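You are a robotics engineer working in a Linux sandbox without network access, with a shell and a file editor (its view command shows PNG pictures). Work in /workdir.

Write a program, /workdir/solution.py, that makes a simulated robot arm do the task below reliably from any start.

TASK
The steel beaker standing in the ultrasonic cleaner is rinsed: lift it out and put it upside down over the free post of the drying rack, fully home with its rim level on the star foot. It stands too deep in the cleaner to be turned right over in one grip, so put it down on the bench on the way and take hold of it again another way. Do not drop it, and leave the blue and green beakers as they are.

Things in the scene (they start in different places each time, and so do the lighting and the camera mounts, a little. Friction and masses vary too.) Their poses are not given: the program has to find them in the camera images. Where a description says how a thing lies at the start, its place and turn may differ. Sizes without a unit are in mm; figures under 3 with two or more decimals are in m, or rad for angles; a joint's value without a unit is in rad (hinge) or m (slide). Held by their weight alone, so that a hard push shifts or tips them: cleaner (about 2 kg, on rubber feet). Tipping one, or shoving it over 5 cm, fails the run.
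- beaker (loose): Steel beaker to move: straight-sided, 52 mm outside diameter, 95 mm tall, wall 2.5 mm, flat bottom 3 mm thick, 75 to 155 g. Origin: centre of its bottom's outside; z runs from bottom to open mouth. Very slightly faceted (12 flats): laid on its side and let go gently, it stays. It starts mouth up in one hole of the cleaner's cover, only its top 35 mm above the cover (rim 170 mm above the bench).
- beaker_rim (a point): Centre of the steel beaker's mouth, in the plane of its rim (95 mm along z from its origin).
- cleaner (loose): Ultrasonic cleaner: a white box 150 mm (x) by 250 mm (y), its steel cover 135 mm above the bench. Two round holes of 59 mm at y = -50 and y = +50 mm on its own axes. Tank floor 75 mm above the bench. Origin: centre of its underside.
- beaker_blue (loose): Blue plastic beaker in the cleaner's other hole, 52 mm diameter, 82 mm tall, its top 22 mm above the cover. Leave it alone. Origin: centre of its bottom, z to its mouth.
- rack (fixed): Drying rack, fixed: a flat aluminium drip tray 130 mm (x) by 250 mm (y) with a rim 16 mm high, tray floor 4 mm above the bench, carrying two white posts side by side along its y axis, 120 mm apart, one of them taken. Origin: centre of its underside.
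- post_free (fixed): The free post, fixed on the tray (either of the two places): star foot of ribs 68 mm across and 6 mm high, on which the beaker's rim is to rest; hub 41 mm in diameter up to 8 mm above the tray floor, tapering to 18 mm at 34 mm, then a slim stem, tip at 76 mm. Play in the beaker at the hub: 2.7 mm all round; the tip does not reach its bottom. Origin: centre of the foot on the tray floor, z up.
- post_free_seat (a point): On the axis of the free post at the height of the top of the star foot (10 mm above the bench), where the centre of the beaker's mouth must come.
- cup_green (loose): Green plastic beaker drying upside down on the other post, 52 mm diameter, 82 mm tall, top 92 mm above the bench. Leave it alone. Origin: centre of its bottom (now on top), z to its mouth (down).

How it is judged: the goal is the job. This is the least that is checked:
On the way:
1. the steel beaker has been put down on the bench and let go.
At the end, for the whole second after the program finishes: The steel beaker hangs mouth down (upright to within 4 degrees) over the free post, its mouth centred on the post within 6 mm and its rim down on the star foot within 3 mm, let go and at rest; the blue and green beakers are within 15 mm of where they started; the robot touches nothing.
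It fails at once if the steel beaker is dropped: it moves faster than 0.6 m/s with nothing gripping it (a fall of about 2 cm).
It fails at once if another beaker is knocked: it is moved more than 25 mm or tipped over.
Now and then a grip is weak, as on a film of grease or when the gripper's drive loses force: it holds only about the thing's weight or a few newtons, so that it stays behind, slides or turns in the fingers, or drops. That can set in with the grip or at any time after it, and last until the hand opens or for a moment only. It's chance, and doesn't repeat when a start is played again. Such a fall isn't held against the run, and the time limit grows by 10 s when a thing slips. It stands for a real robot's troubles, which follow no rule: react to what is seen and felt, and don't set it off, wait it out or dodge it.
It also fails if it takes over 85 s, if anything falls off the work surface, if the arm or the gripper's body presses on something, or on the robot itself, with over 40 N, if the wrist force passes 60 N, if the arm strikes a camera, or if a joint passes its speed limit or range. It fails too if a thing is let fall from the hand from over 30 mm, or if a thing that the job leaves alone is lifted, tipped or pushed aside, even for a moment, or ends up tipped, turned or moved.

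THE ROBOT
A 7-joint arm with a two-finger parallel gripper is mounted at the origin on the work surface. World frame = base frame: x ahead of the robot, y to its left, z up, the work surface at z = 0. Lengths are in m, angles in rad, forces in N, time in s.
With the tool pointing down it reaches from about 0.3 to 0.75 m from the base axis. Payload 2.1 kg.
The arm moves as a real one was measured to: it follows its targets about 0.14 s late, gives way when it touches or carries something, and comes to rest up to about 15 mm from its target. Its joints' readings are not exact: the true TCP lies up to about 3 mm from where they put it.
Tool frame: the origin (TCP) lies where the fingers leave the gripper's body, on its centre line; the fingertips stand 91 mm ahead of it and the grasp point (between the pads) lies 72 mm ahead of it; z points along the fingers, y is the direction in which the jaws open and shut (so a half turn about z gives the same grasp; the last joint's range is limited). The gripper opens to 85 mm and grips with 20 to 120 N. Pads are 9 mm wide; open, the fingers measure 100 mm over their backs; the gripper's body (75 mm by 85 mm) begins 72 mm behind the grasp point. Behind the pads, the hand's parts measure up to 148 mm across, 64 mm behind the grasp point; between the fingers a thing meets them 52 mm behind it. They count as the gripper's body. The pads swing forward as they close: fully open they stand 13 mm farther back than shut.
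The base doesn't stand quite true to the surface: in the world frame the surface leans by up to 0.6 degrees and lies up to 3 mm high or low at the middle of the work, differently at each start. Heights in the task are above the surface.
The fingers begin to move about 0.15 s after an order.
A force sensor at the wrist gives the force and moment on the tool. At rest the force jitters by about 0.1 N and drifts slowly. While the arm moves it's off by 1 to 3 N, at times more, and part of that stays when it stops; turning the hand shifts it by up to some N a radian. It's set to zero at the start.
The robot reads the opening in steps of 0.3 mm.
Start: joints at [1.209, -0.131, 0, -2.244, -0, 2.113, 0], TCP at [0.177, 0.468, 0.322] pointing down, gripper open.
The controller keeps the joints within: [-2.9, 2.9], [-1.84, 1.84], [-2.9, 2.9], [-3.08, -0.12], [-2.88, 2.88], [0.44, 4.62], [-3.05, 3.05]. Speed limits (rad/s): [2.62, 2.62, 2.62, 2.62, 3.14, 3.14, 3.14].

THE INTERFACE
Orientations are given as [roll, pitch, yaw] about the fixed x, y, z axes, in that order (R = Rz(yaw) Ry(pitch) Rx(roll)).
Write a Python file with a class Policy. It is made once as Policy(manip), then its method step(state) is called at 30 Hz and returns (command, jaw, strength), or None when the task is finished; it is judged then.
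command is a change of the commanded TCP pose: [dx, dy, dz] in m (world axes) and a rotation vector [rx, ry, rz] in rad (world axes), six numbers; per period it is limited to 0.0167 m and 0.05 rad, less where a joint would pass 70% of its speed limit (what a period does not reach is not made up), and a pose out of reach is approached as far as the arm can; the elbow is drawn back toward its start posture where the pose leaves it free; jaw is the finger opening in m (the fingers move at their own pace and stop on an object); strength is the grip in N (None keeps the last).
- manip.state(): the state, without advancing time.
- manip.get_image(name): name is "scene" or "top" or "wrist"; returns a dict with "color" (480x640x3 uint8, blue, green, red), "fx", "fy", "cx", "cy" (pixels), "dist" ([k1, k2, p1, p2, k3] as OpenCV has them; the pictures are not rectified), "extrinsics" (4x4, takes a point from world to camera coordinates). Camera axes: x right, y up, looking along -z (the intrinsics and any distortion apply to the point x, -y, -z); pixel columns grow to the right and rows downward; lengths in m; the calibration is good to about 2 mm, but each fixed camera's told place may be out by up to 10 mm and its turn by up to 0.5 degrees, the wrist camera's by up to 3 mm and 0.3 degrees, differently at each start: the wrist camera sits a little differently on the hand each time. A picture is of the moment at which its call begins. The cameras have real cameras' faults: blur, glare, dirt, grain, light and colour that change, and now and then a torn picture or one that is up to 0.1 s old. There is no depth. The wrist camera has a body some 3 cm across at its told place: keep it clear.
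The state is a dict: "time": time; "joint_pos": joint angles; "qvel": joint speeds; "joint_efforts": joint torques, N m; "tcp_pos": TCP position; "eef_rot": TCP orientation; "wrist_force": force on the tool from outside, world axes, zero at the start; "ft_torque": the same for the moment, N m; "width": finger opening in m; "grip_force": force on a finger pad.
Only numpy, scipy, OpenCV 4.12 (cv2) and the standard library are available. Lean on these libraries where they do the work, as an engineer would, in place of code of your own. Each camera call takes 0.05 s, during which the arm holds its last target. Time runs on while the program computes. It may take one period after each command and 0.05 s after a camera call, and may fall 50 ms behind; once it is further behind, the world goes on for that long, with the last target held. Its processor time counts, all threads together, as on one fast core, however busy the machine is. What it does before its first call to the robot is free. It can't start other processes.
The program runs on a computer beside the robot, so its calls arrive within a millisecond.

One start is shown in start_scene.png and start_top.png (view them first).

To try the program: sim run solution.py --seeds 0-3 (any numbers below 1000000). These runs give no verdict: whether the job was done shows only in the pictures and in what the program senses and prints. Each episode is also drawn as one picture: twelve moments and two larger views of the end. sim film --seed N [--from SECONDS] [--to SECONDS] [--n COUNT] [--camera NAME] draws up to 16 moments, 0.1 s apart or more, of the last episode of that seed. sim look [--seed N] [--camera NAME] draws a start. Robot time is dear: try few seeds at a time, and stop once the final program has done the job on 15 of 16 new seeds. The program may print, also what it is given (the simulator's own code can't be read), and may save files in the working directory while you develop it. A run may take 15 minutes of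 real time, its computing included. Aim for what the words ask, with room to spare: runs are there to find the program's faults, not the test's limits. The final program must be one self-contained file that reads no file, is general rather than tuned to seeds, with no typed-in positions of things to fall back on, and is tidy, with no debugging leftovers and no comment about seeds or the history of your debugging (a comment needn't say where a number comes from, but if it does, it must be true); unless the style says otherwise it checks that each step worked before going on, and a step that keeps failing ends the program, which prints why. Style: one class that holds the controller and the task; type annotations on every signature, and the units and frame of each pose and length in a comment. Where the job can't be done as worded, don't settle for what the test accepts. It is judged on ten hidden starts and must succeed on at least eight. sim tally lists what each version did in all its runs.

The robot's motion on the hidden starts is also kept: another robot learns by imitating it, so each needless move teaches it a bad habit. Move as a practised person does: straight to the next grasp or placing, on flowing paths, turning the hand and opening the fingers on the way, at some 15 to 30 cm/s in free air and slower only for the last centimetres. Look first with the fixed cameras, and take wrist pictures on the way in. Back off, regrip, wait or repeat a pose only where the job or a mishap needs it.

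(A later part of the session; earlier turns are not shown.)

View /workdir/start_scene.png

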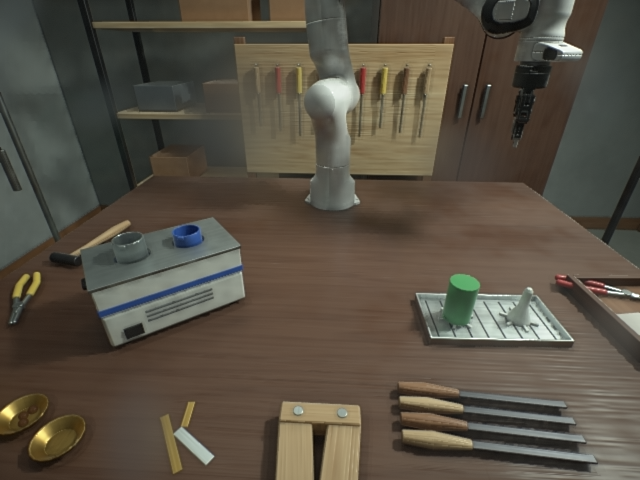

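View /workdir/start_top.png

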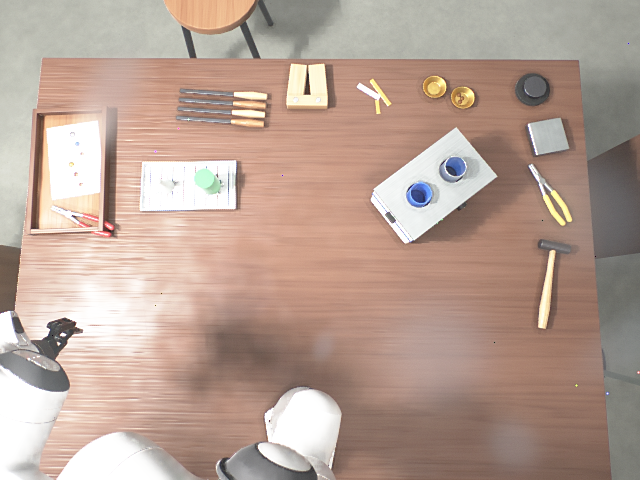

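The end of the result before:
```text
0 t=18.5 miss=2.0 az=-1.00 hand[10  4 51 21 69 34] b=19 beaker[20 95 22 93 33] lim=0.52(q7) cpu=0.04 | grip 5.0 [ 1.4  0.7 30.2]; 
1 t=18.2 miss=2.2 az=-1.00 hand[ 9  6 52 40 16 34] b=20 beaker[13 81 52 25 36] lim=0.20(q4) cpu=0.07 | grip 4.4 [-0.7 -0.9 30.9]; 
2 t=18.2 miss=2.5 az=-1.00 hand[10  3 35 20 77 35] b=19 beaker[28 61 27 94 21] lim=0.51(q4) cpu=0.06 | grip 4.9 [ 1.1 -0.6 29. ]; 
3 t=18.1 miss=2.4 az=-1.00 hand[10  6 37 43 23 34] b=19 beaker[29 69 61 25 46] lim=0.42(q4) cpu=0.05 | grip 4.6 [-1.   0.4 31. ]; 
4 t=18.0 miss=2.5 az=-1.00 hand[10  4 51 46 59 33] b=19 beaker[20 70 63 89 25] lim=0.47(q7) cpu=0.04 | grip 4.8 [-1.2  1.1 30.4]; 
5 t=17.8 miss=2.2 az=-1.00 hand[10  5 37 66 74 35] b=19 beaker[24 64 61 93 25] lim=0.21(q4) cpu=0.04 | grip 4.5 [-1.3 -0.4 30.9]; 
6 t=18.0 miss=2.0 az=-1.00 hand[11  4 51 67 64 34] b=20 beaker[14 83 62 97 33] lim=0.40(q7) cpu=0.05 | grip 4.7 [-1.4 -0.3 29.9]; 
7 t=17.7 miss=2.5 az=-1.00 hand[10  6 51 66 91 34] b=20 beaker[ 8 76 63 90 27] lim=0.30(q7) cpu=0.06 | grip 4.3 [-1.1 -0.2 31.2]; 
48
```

```bash
cd /workdir && awk 'length>120' solution.py | wc -l; grep -n -i "seed\|debug\|DBG\|lambda\|open(" solution.py; python3 - <<'E'
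import ast
t=ast.parse(open('solution.py').read())
for n in ast.walk(t):
    if isinstance(n,ast.FunctionDef):
        if n.returns is None or any(a.annotation is None and a.arg!='self' for a in n.args.args): print('unannotated',n.name)
names={n.id for n in ast.walk(t) if isinstance(n,ast.Name) and isinstance(n.ctx,ast.Load)}|{n.attr for n in ast.walk(t) if isinstance(n,ast.Attribute)}
for n in t.body:
    for m in ([n.name] if isinstance(n,(ast.FunctionDef,ast.ClassDef)) else [x.id for x in ast.walk(n) if isinstance(x,ast.Name) and isinstance(x.ctx,ast.Store)]):
        if m not in names: print('unused',m)
E
sim run solution.py --seeds 100-103 | tee -a final.txt
```

```text
0
unused Policy
seed 100: ran (19.5 s, 0.3 s of it while the program computed)
  peaks (forces smoothed over 0.04 s; joint_speed as a share of its limit): {'wrist_N': 4.33, 'joint_speed': 0.54}
  printed:
    Done: the rim is seen 1.2 mm off the post's axis and 0.4 mm above the foot, leaning 0.7 degrees.
seed 101: ran (20.47 s, 0.31 s of it while the program computed)
  peaks (forces smoothed over 0.04 s; joint_speed as a share of its limit): {'wrist_N': 4.92, 'joint_speed': 0.54}
  printed:
    Done: the rim is seen 1.2 mm off the post's axis and 1.2 mm above the foot, leaning 0.6 degrees.
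seed 102: ran (20.74 s, 0.29 s of it while the program computed)
  peaks (forces smoothed over 0.04 s; joint_speed as a share of its limit): {'wrist_N': 3.99, 'joint_speed': 0.53}
  printed:
    Done: the rim is seen 0.8 mm off the post's axis and 0.3 mm above the foot, leaning 0.6 degrees.
seed 103: ran (20.12 s, 0.34 s of it while the program computed)
  peaks (forces smoothed over 0.04 s; joint_speed as a share of its limit): {'wrist_N': 6.56, 'joint_speed': 0.56}
  printed:
    Done: the rim is seen 1.2 mm off the post's axis and 1.7 mm above the foot, leaning 0.6 degrees.
seed 100 drawn, picture: /workdir/pics/film_47_100.png
seed 101 drawn, picture: /workdir/pics/film_47_101.png
seed 102 drawn, picture: /workdir/pics/film_47_102.png
seed 103 drawn, picture: /workdir/pics/film_47_103.png
4 run
```

View /workdir/pics/film_47_103.png

```bash
cd /workdir && cat > ends.py <<'E'
import sys,glob,cv2,numpy as np
I=[]
for s in sys.argv[1:]:
    f=sorted(glob.glob(f'pics/film_*_{s}.png'),key=lambda x:int(x.split('_')[1]))[0];im=cv2.imread(f)[675:]
    cv2.putText(im,s,(10,70),0,1.2,(0,0,255),2);I.append(cv2.resize(im,None,fx=.8,fy=.8,interpolation=cv2.INTER_AREA))
while len(I)%2:I.append(I[0]*0)
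cv2.imwrite('a.png',np.vstack([np.hstack(I[i:i+2]) for i in range(0,len(I),2)]))
E
python3 ends.py 100 101 102 103
```

View /workdir/a.png

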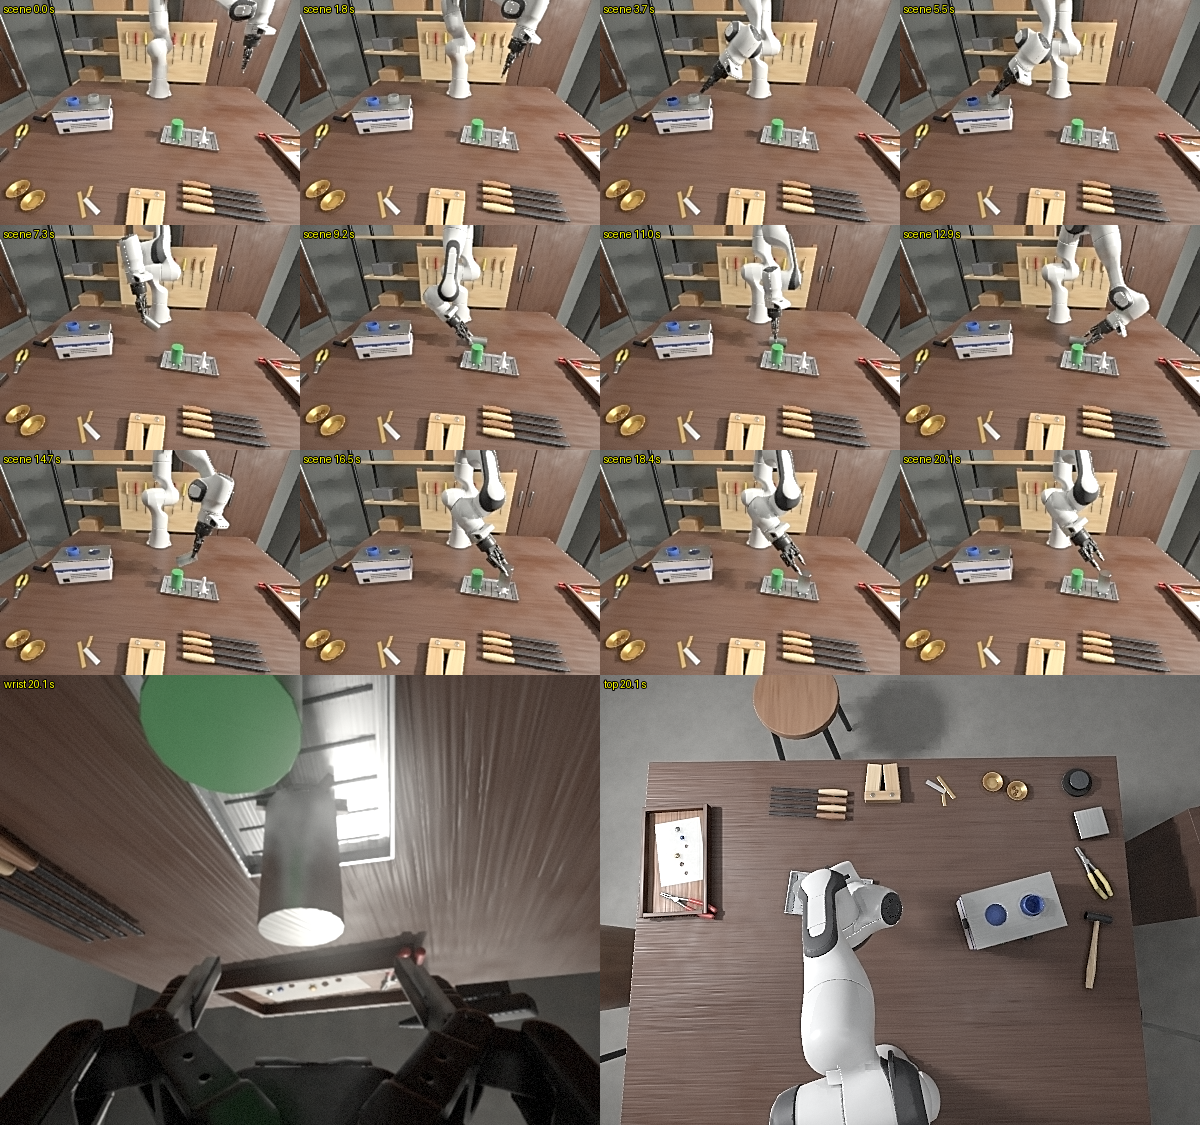

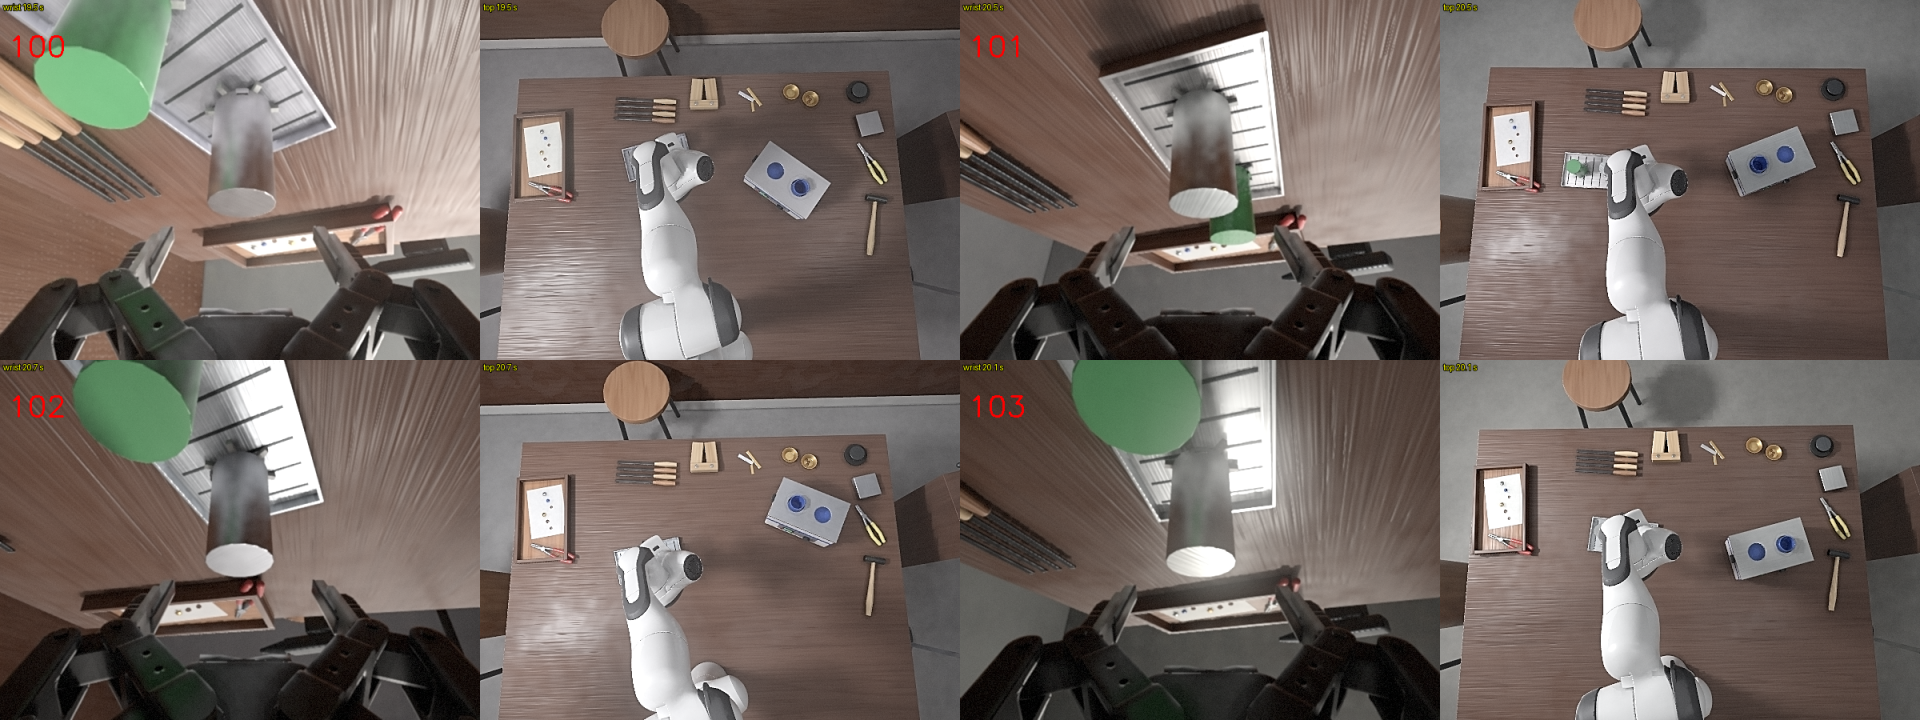

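```bash
cd /workdir && sim run solution.py --seeds 104-107 | tee -a final.txt; python3 ends.py 104 105 106 107
```

View /workdir/a.png

```text
seed 104: ran (19.74 s, 0.31 s of it while the program computed)
  peaks (forces smoothed over 0.04 s; joint_speed as a share of its limit): {'wrist_N': 5.01, 'joint_speed': 0.53}
  printed:
    Done: the rim is seen 0.8 mm off the post's axis and 0.3 mm above the foot, leaning 0.8 degrees.
seed 105: ran (20.46 s, 0.36 s of it while the program computed)
  peaks (forces smoothed over 0.04 s; joint_speed as a share of its limit): {'wrist_N': 5.1, 'joint_speed': 0.57}
  printed:
    Done: the rim is seen 0.8 mm off the post's axis and 1.2 mm above the foot, leaning 0.4 degrees.
seed 106: ran (20.06 s, 0.31 s of it while the program computed)
  peaks (forces smoothed over 0.04 s; joint_speed as a share of its limit): {'wrist_N': 4.52, 'joint_speed': 0.52}
  printed:
    Done: the rim is seen 0.1 mm off the post's axis and -0.3 mm above the foot, leaning 0.5 degrees.
seed 107: ran (20.49 s, 0.31 s of it while the program computed)
  peaks (forces smoothed over 0.04 s; joint_speed as a share of its limit): {'wrist_N': 5.02, 'joint_speed': 0.54}
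  printed:
    Done: the rim is seen 2.0 mm off the post's axis and 1.1 mm above the foot, leaning 0.1 degrees.
seed 104 drawn, picture: /workdir/pics/film_51_104.png
seed 105 drawn, picture: /workdir/pics/film_51_105.png
seed 106 drawn, picture: /workdir/pics/film_51_106.png
seed 107 drawn, picture: /workdir/pics/film_51_107.png
4 run
```

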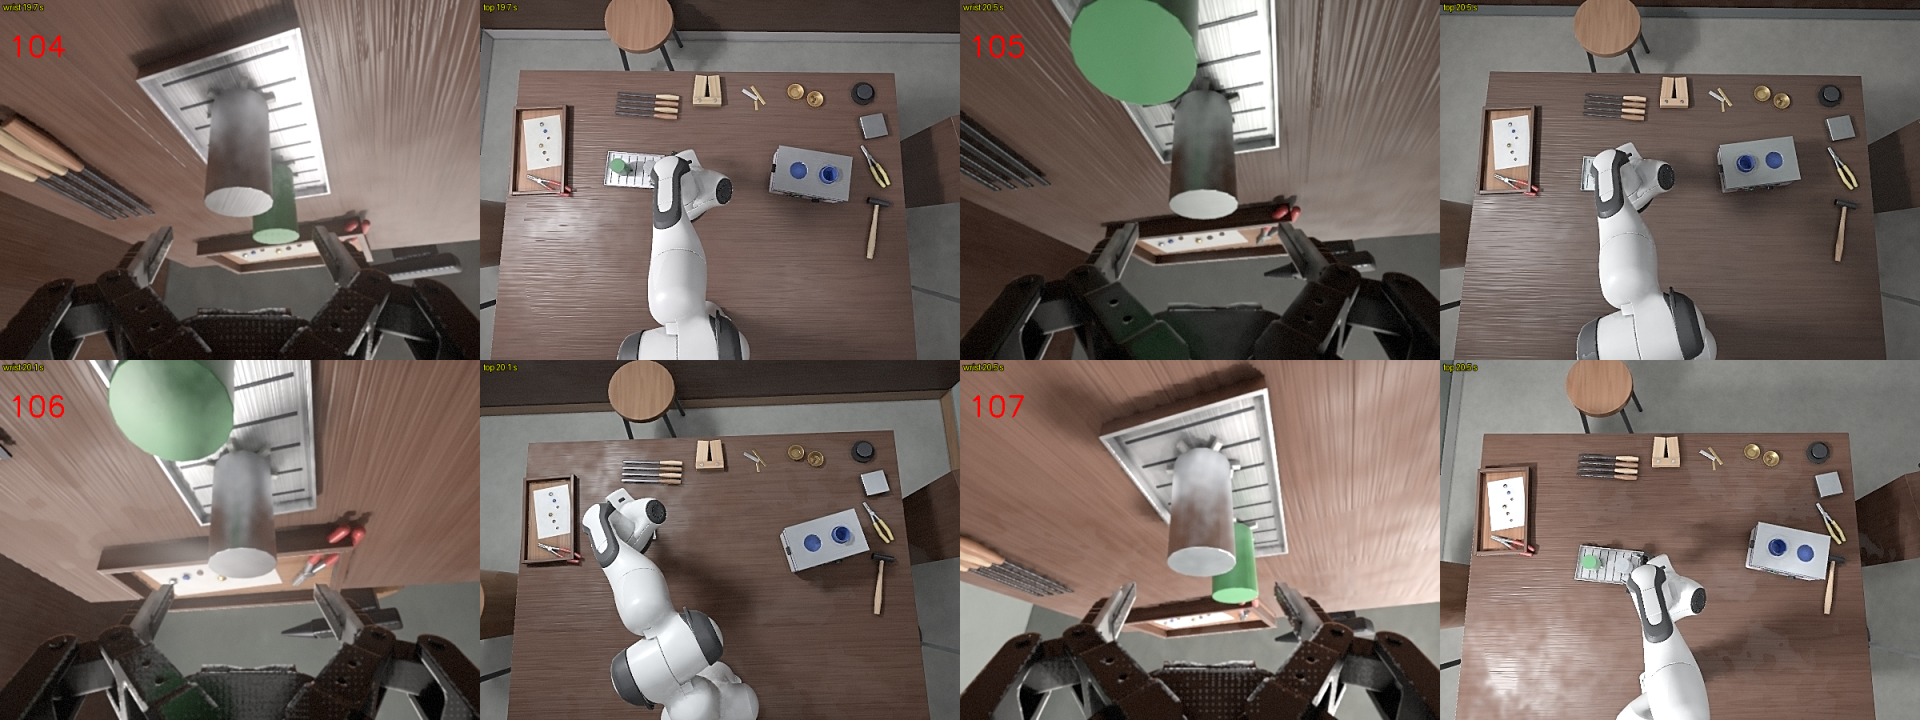

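```bash
cd /workdir && sim run solution.py --seeds 108-111 | tee -a final.txt; python3 ends.py 108 109 110 111
```

View /workdir/a.png

```text
seed 108: ran (20.34 s, 0.29 s of it while the program computed)
  peaks (forces smoothed over 0.04 s; joint_speed as a share of its limit): {'wrist_N': 6.17, 'joint_speed': 0.53}
  printed:
    Done: the rim is seen 0.6 mm off the post's axis and 0.9 mm above the foot, leaning 0.7 degrees.
seed 109: ran (19.98 s, 0.3 s of it while the program computed)
  peaks (forces smoothed over 0.04 s; joint_speed as a share of its limit): {'wrist_N': 4.42, 'joint_speed': 0.54}
  printed:
    Done: the rim is seen 1.1 mm off the post's axis and 1.0 mm above the foot, leaning 0.4 degrees.
seed 110: ran (19.47 s, 0.31 s of it while the program computed)
  peaks (forces smoothed over 0.04 s; joint_speed as a share of its limit): {'wrist_N': 4.52, 'joint_speed': 0.55}
  printed:
    Done: the rim is seen 0.5 mm off the post's axis and 0.7 mm above the foot, leaning 0.6 degrees.
seed 111: ran (19.62 s, 0.29 s of it while the program computed)
  peaks (forces smoothed over 0.04 s; joint_speed as a share of its limit): {'wrist_N': 4.25, 'joint_speed': 0.5}
  printed:
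    Done: the rim is seen 0.8 mm off the post's axis and 1.2 mm above the foot, leaning 0.2 degrees.
seed 108 drawn, picture: /workdir/pics/film_55_108.png
seed 109 drawn, picture: /workdir/pics/film_55_109.png
seed 110 drawn, picture: /workdir/pics/film_55_110.png
seed 111 drawn, picture: /workdir/pics/film_55_111.png
4 run
```

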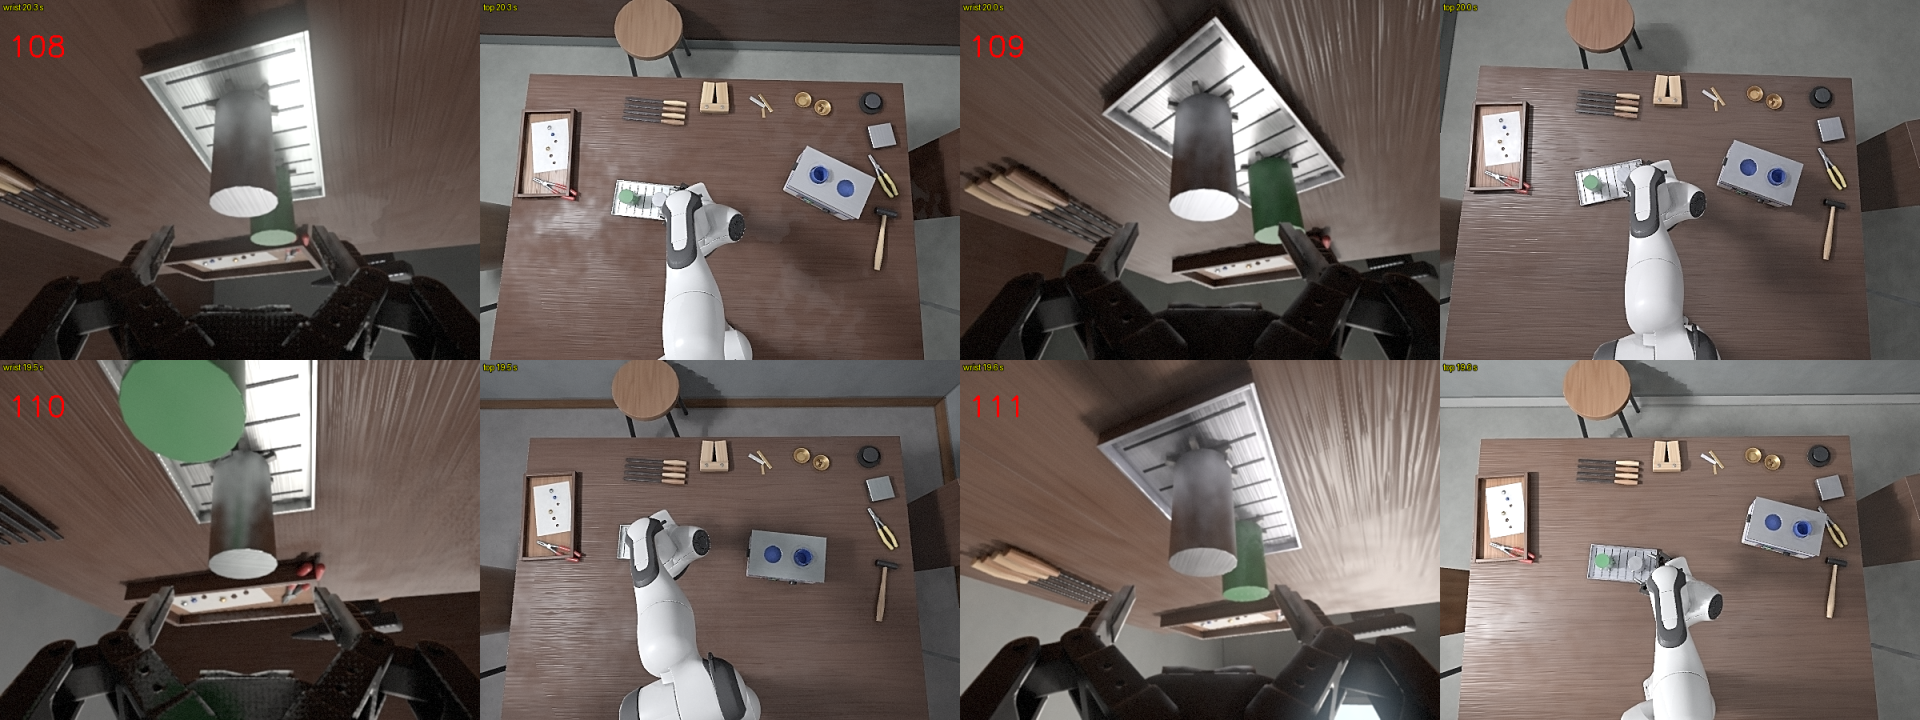

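```bash
cd /workdir && sim run solution.py --seeds 112-115 | tee -a final.txt; python3 ends.py 112 113 114 115; sim tally
```

View /workdir/a.png

```text
seed 112: ran (19.92 s, 0.28 s of it while the program computed)
  peaks (forces smoothed over 0.04 s; joint_speed as a share of its limit): {'wrist_N': 4.61, 'joint_speed': 0.54}
  printed:
    Done: the rim is seen 0.6 mm off the post's axis and 1.4 mm above the foot, leaning 0.4 degrees.
seed 113: ran (20.52 s, 0.26 s of it while the program computed)
  peaks (forces smoothed over 0.04 s; joint_speed as a share of its limit): {'wrist_N': 4.88, 'joint_speed': 0.54}
  printed:
    Done: the rim is seen 0.3 mm off the post's axis and 0.5 mm above the foot, leaning 0.8 degrees.
seed 114: ran (20.52 s, 0.28 s of it while the program computed)
  peaks (forces smoothed over 0.04 s; joint_speed as a share of its limit): {'wrist_N': 9.61, 'joint_speed': 0.55}
  printed:
    Done: the rim is seen 2.6 mm off the post's axis and 1.7 mm above the foot, leaning 0.9 degrees.
seed 115: ran (20.68 s, 0.33 s of it while the program computed)
  peaks (forces smoothed over 0.04 s; joint_speed as a share of its limit): {'wrist_N': 6.35, 'joint_speed': 0.54}
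  printed:
    Done: the rim is seen 1.2 mm off the post's axis and 2.1 mm above the foot, leaning 0.6 degrees.
seed 112 drawn, picture: /workdir/pics/film_59_112.png
seed 113 drawn, picture: /workdir/pics/film_59_113.png
seed 114 drawn, picture: /workdir/pics/film_59_114.png
seed 115 drawn, picture: /workdir/pics/film_59_115.png
4 run
versions 1-3: 23 runs
version 4, dev.py: 1 runs, on seeds 2; peak wrist force 8 N, highest fall 0 mm, largest shift of a thing to be left alone 0 mm
version 5, dev.py: 1 runs, on seeds 3; peak wrist force 7 N, highest fall 0 mm, largest shift of a thing to be left alone 0 mm
version 6, dev.py: 4 runs, on seeds 0-1,6,12; peak wrist force 7 N, highest fall 0 mm, largest shift of a thing to be left alone 0 mm
version 7, dev.py: 1 runs, on seeds 7; peak wrist force 13 N, highest fall 39 mm, largest shift of a thing to be left alone 0 mm
version 8, dev.py: 1 runs, on seeds 8; peak wrist force 11 N, highest fall 2 mm, largest shift of a thing to be left alone 0 mm
version 9, dev.py: 2 runs, on seeds 9-10; peak wrist force 7 N, highest fall 119 mm, largest shift of a thing to be left alone 0 mm
version 10, dev.py: 1 runs, on seeds 11; peak wrist force 4 N, highest fall 60 mm, largest shift of a thing to be left alone 0 mm
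version 11, dev.py: 6 runs, on seeds 13-18; peak wrist force 10 N, highest fall 0 mm, largest shift of a thing to be left alone 0 mm
version 12, dev.py: 1 runs, on seeds 19; peak wrist force 7 N, highest fall 62 mm, largest shift of a thing to be left alone 0 mm
version 13, dev.py: 1 runs, on seeds 4; peak wrist force 4 N, highest fall 33 mm, largest shift of a thing to be left alone 0 mm
version 14, dev.py: 1 runs, on seeds 5; peak wrist force 4 N, highest fall 86 mm, largest shift of a thing to be left alone 0 mm
version 15, solution.py as it stands: 16 runs, on seeds 100-115; peak wrist force 10 N, highest fall 0 mm, largest shift of a thing to be left alone 0 mm
```

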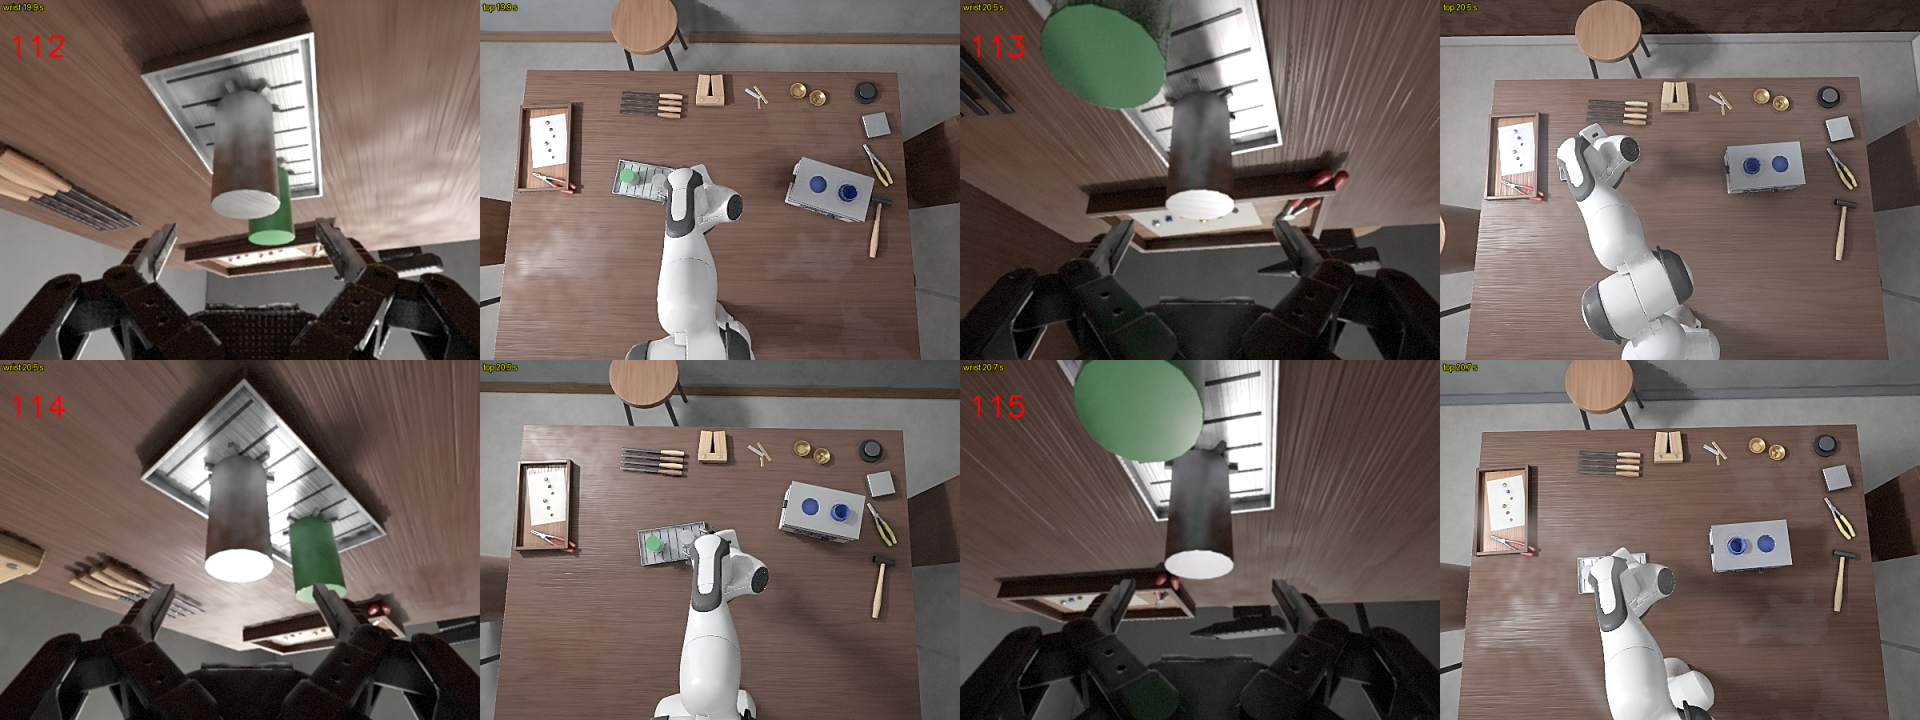

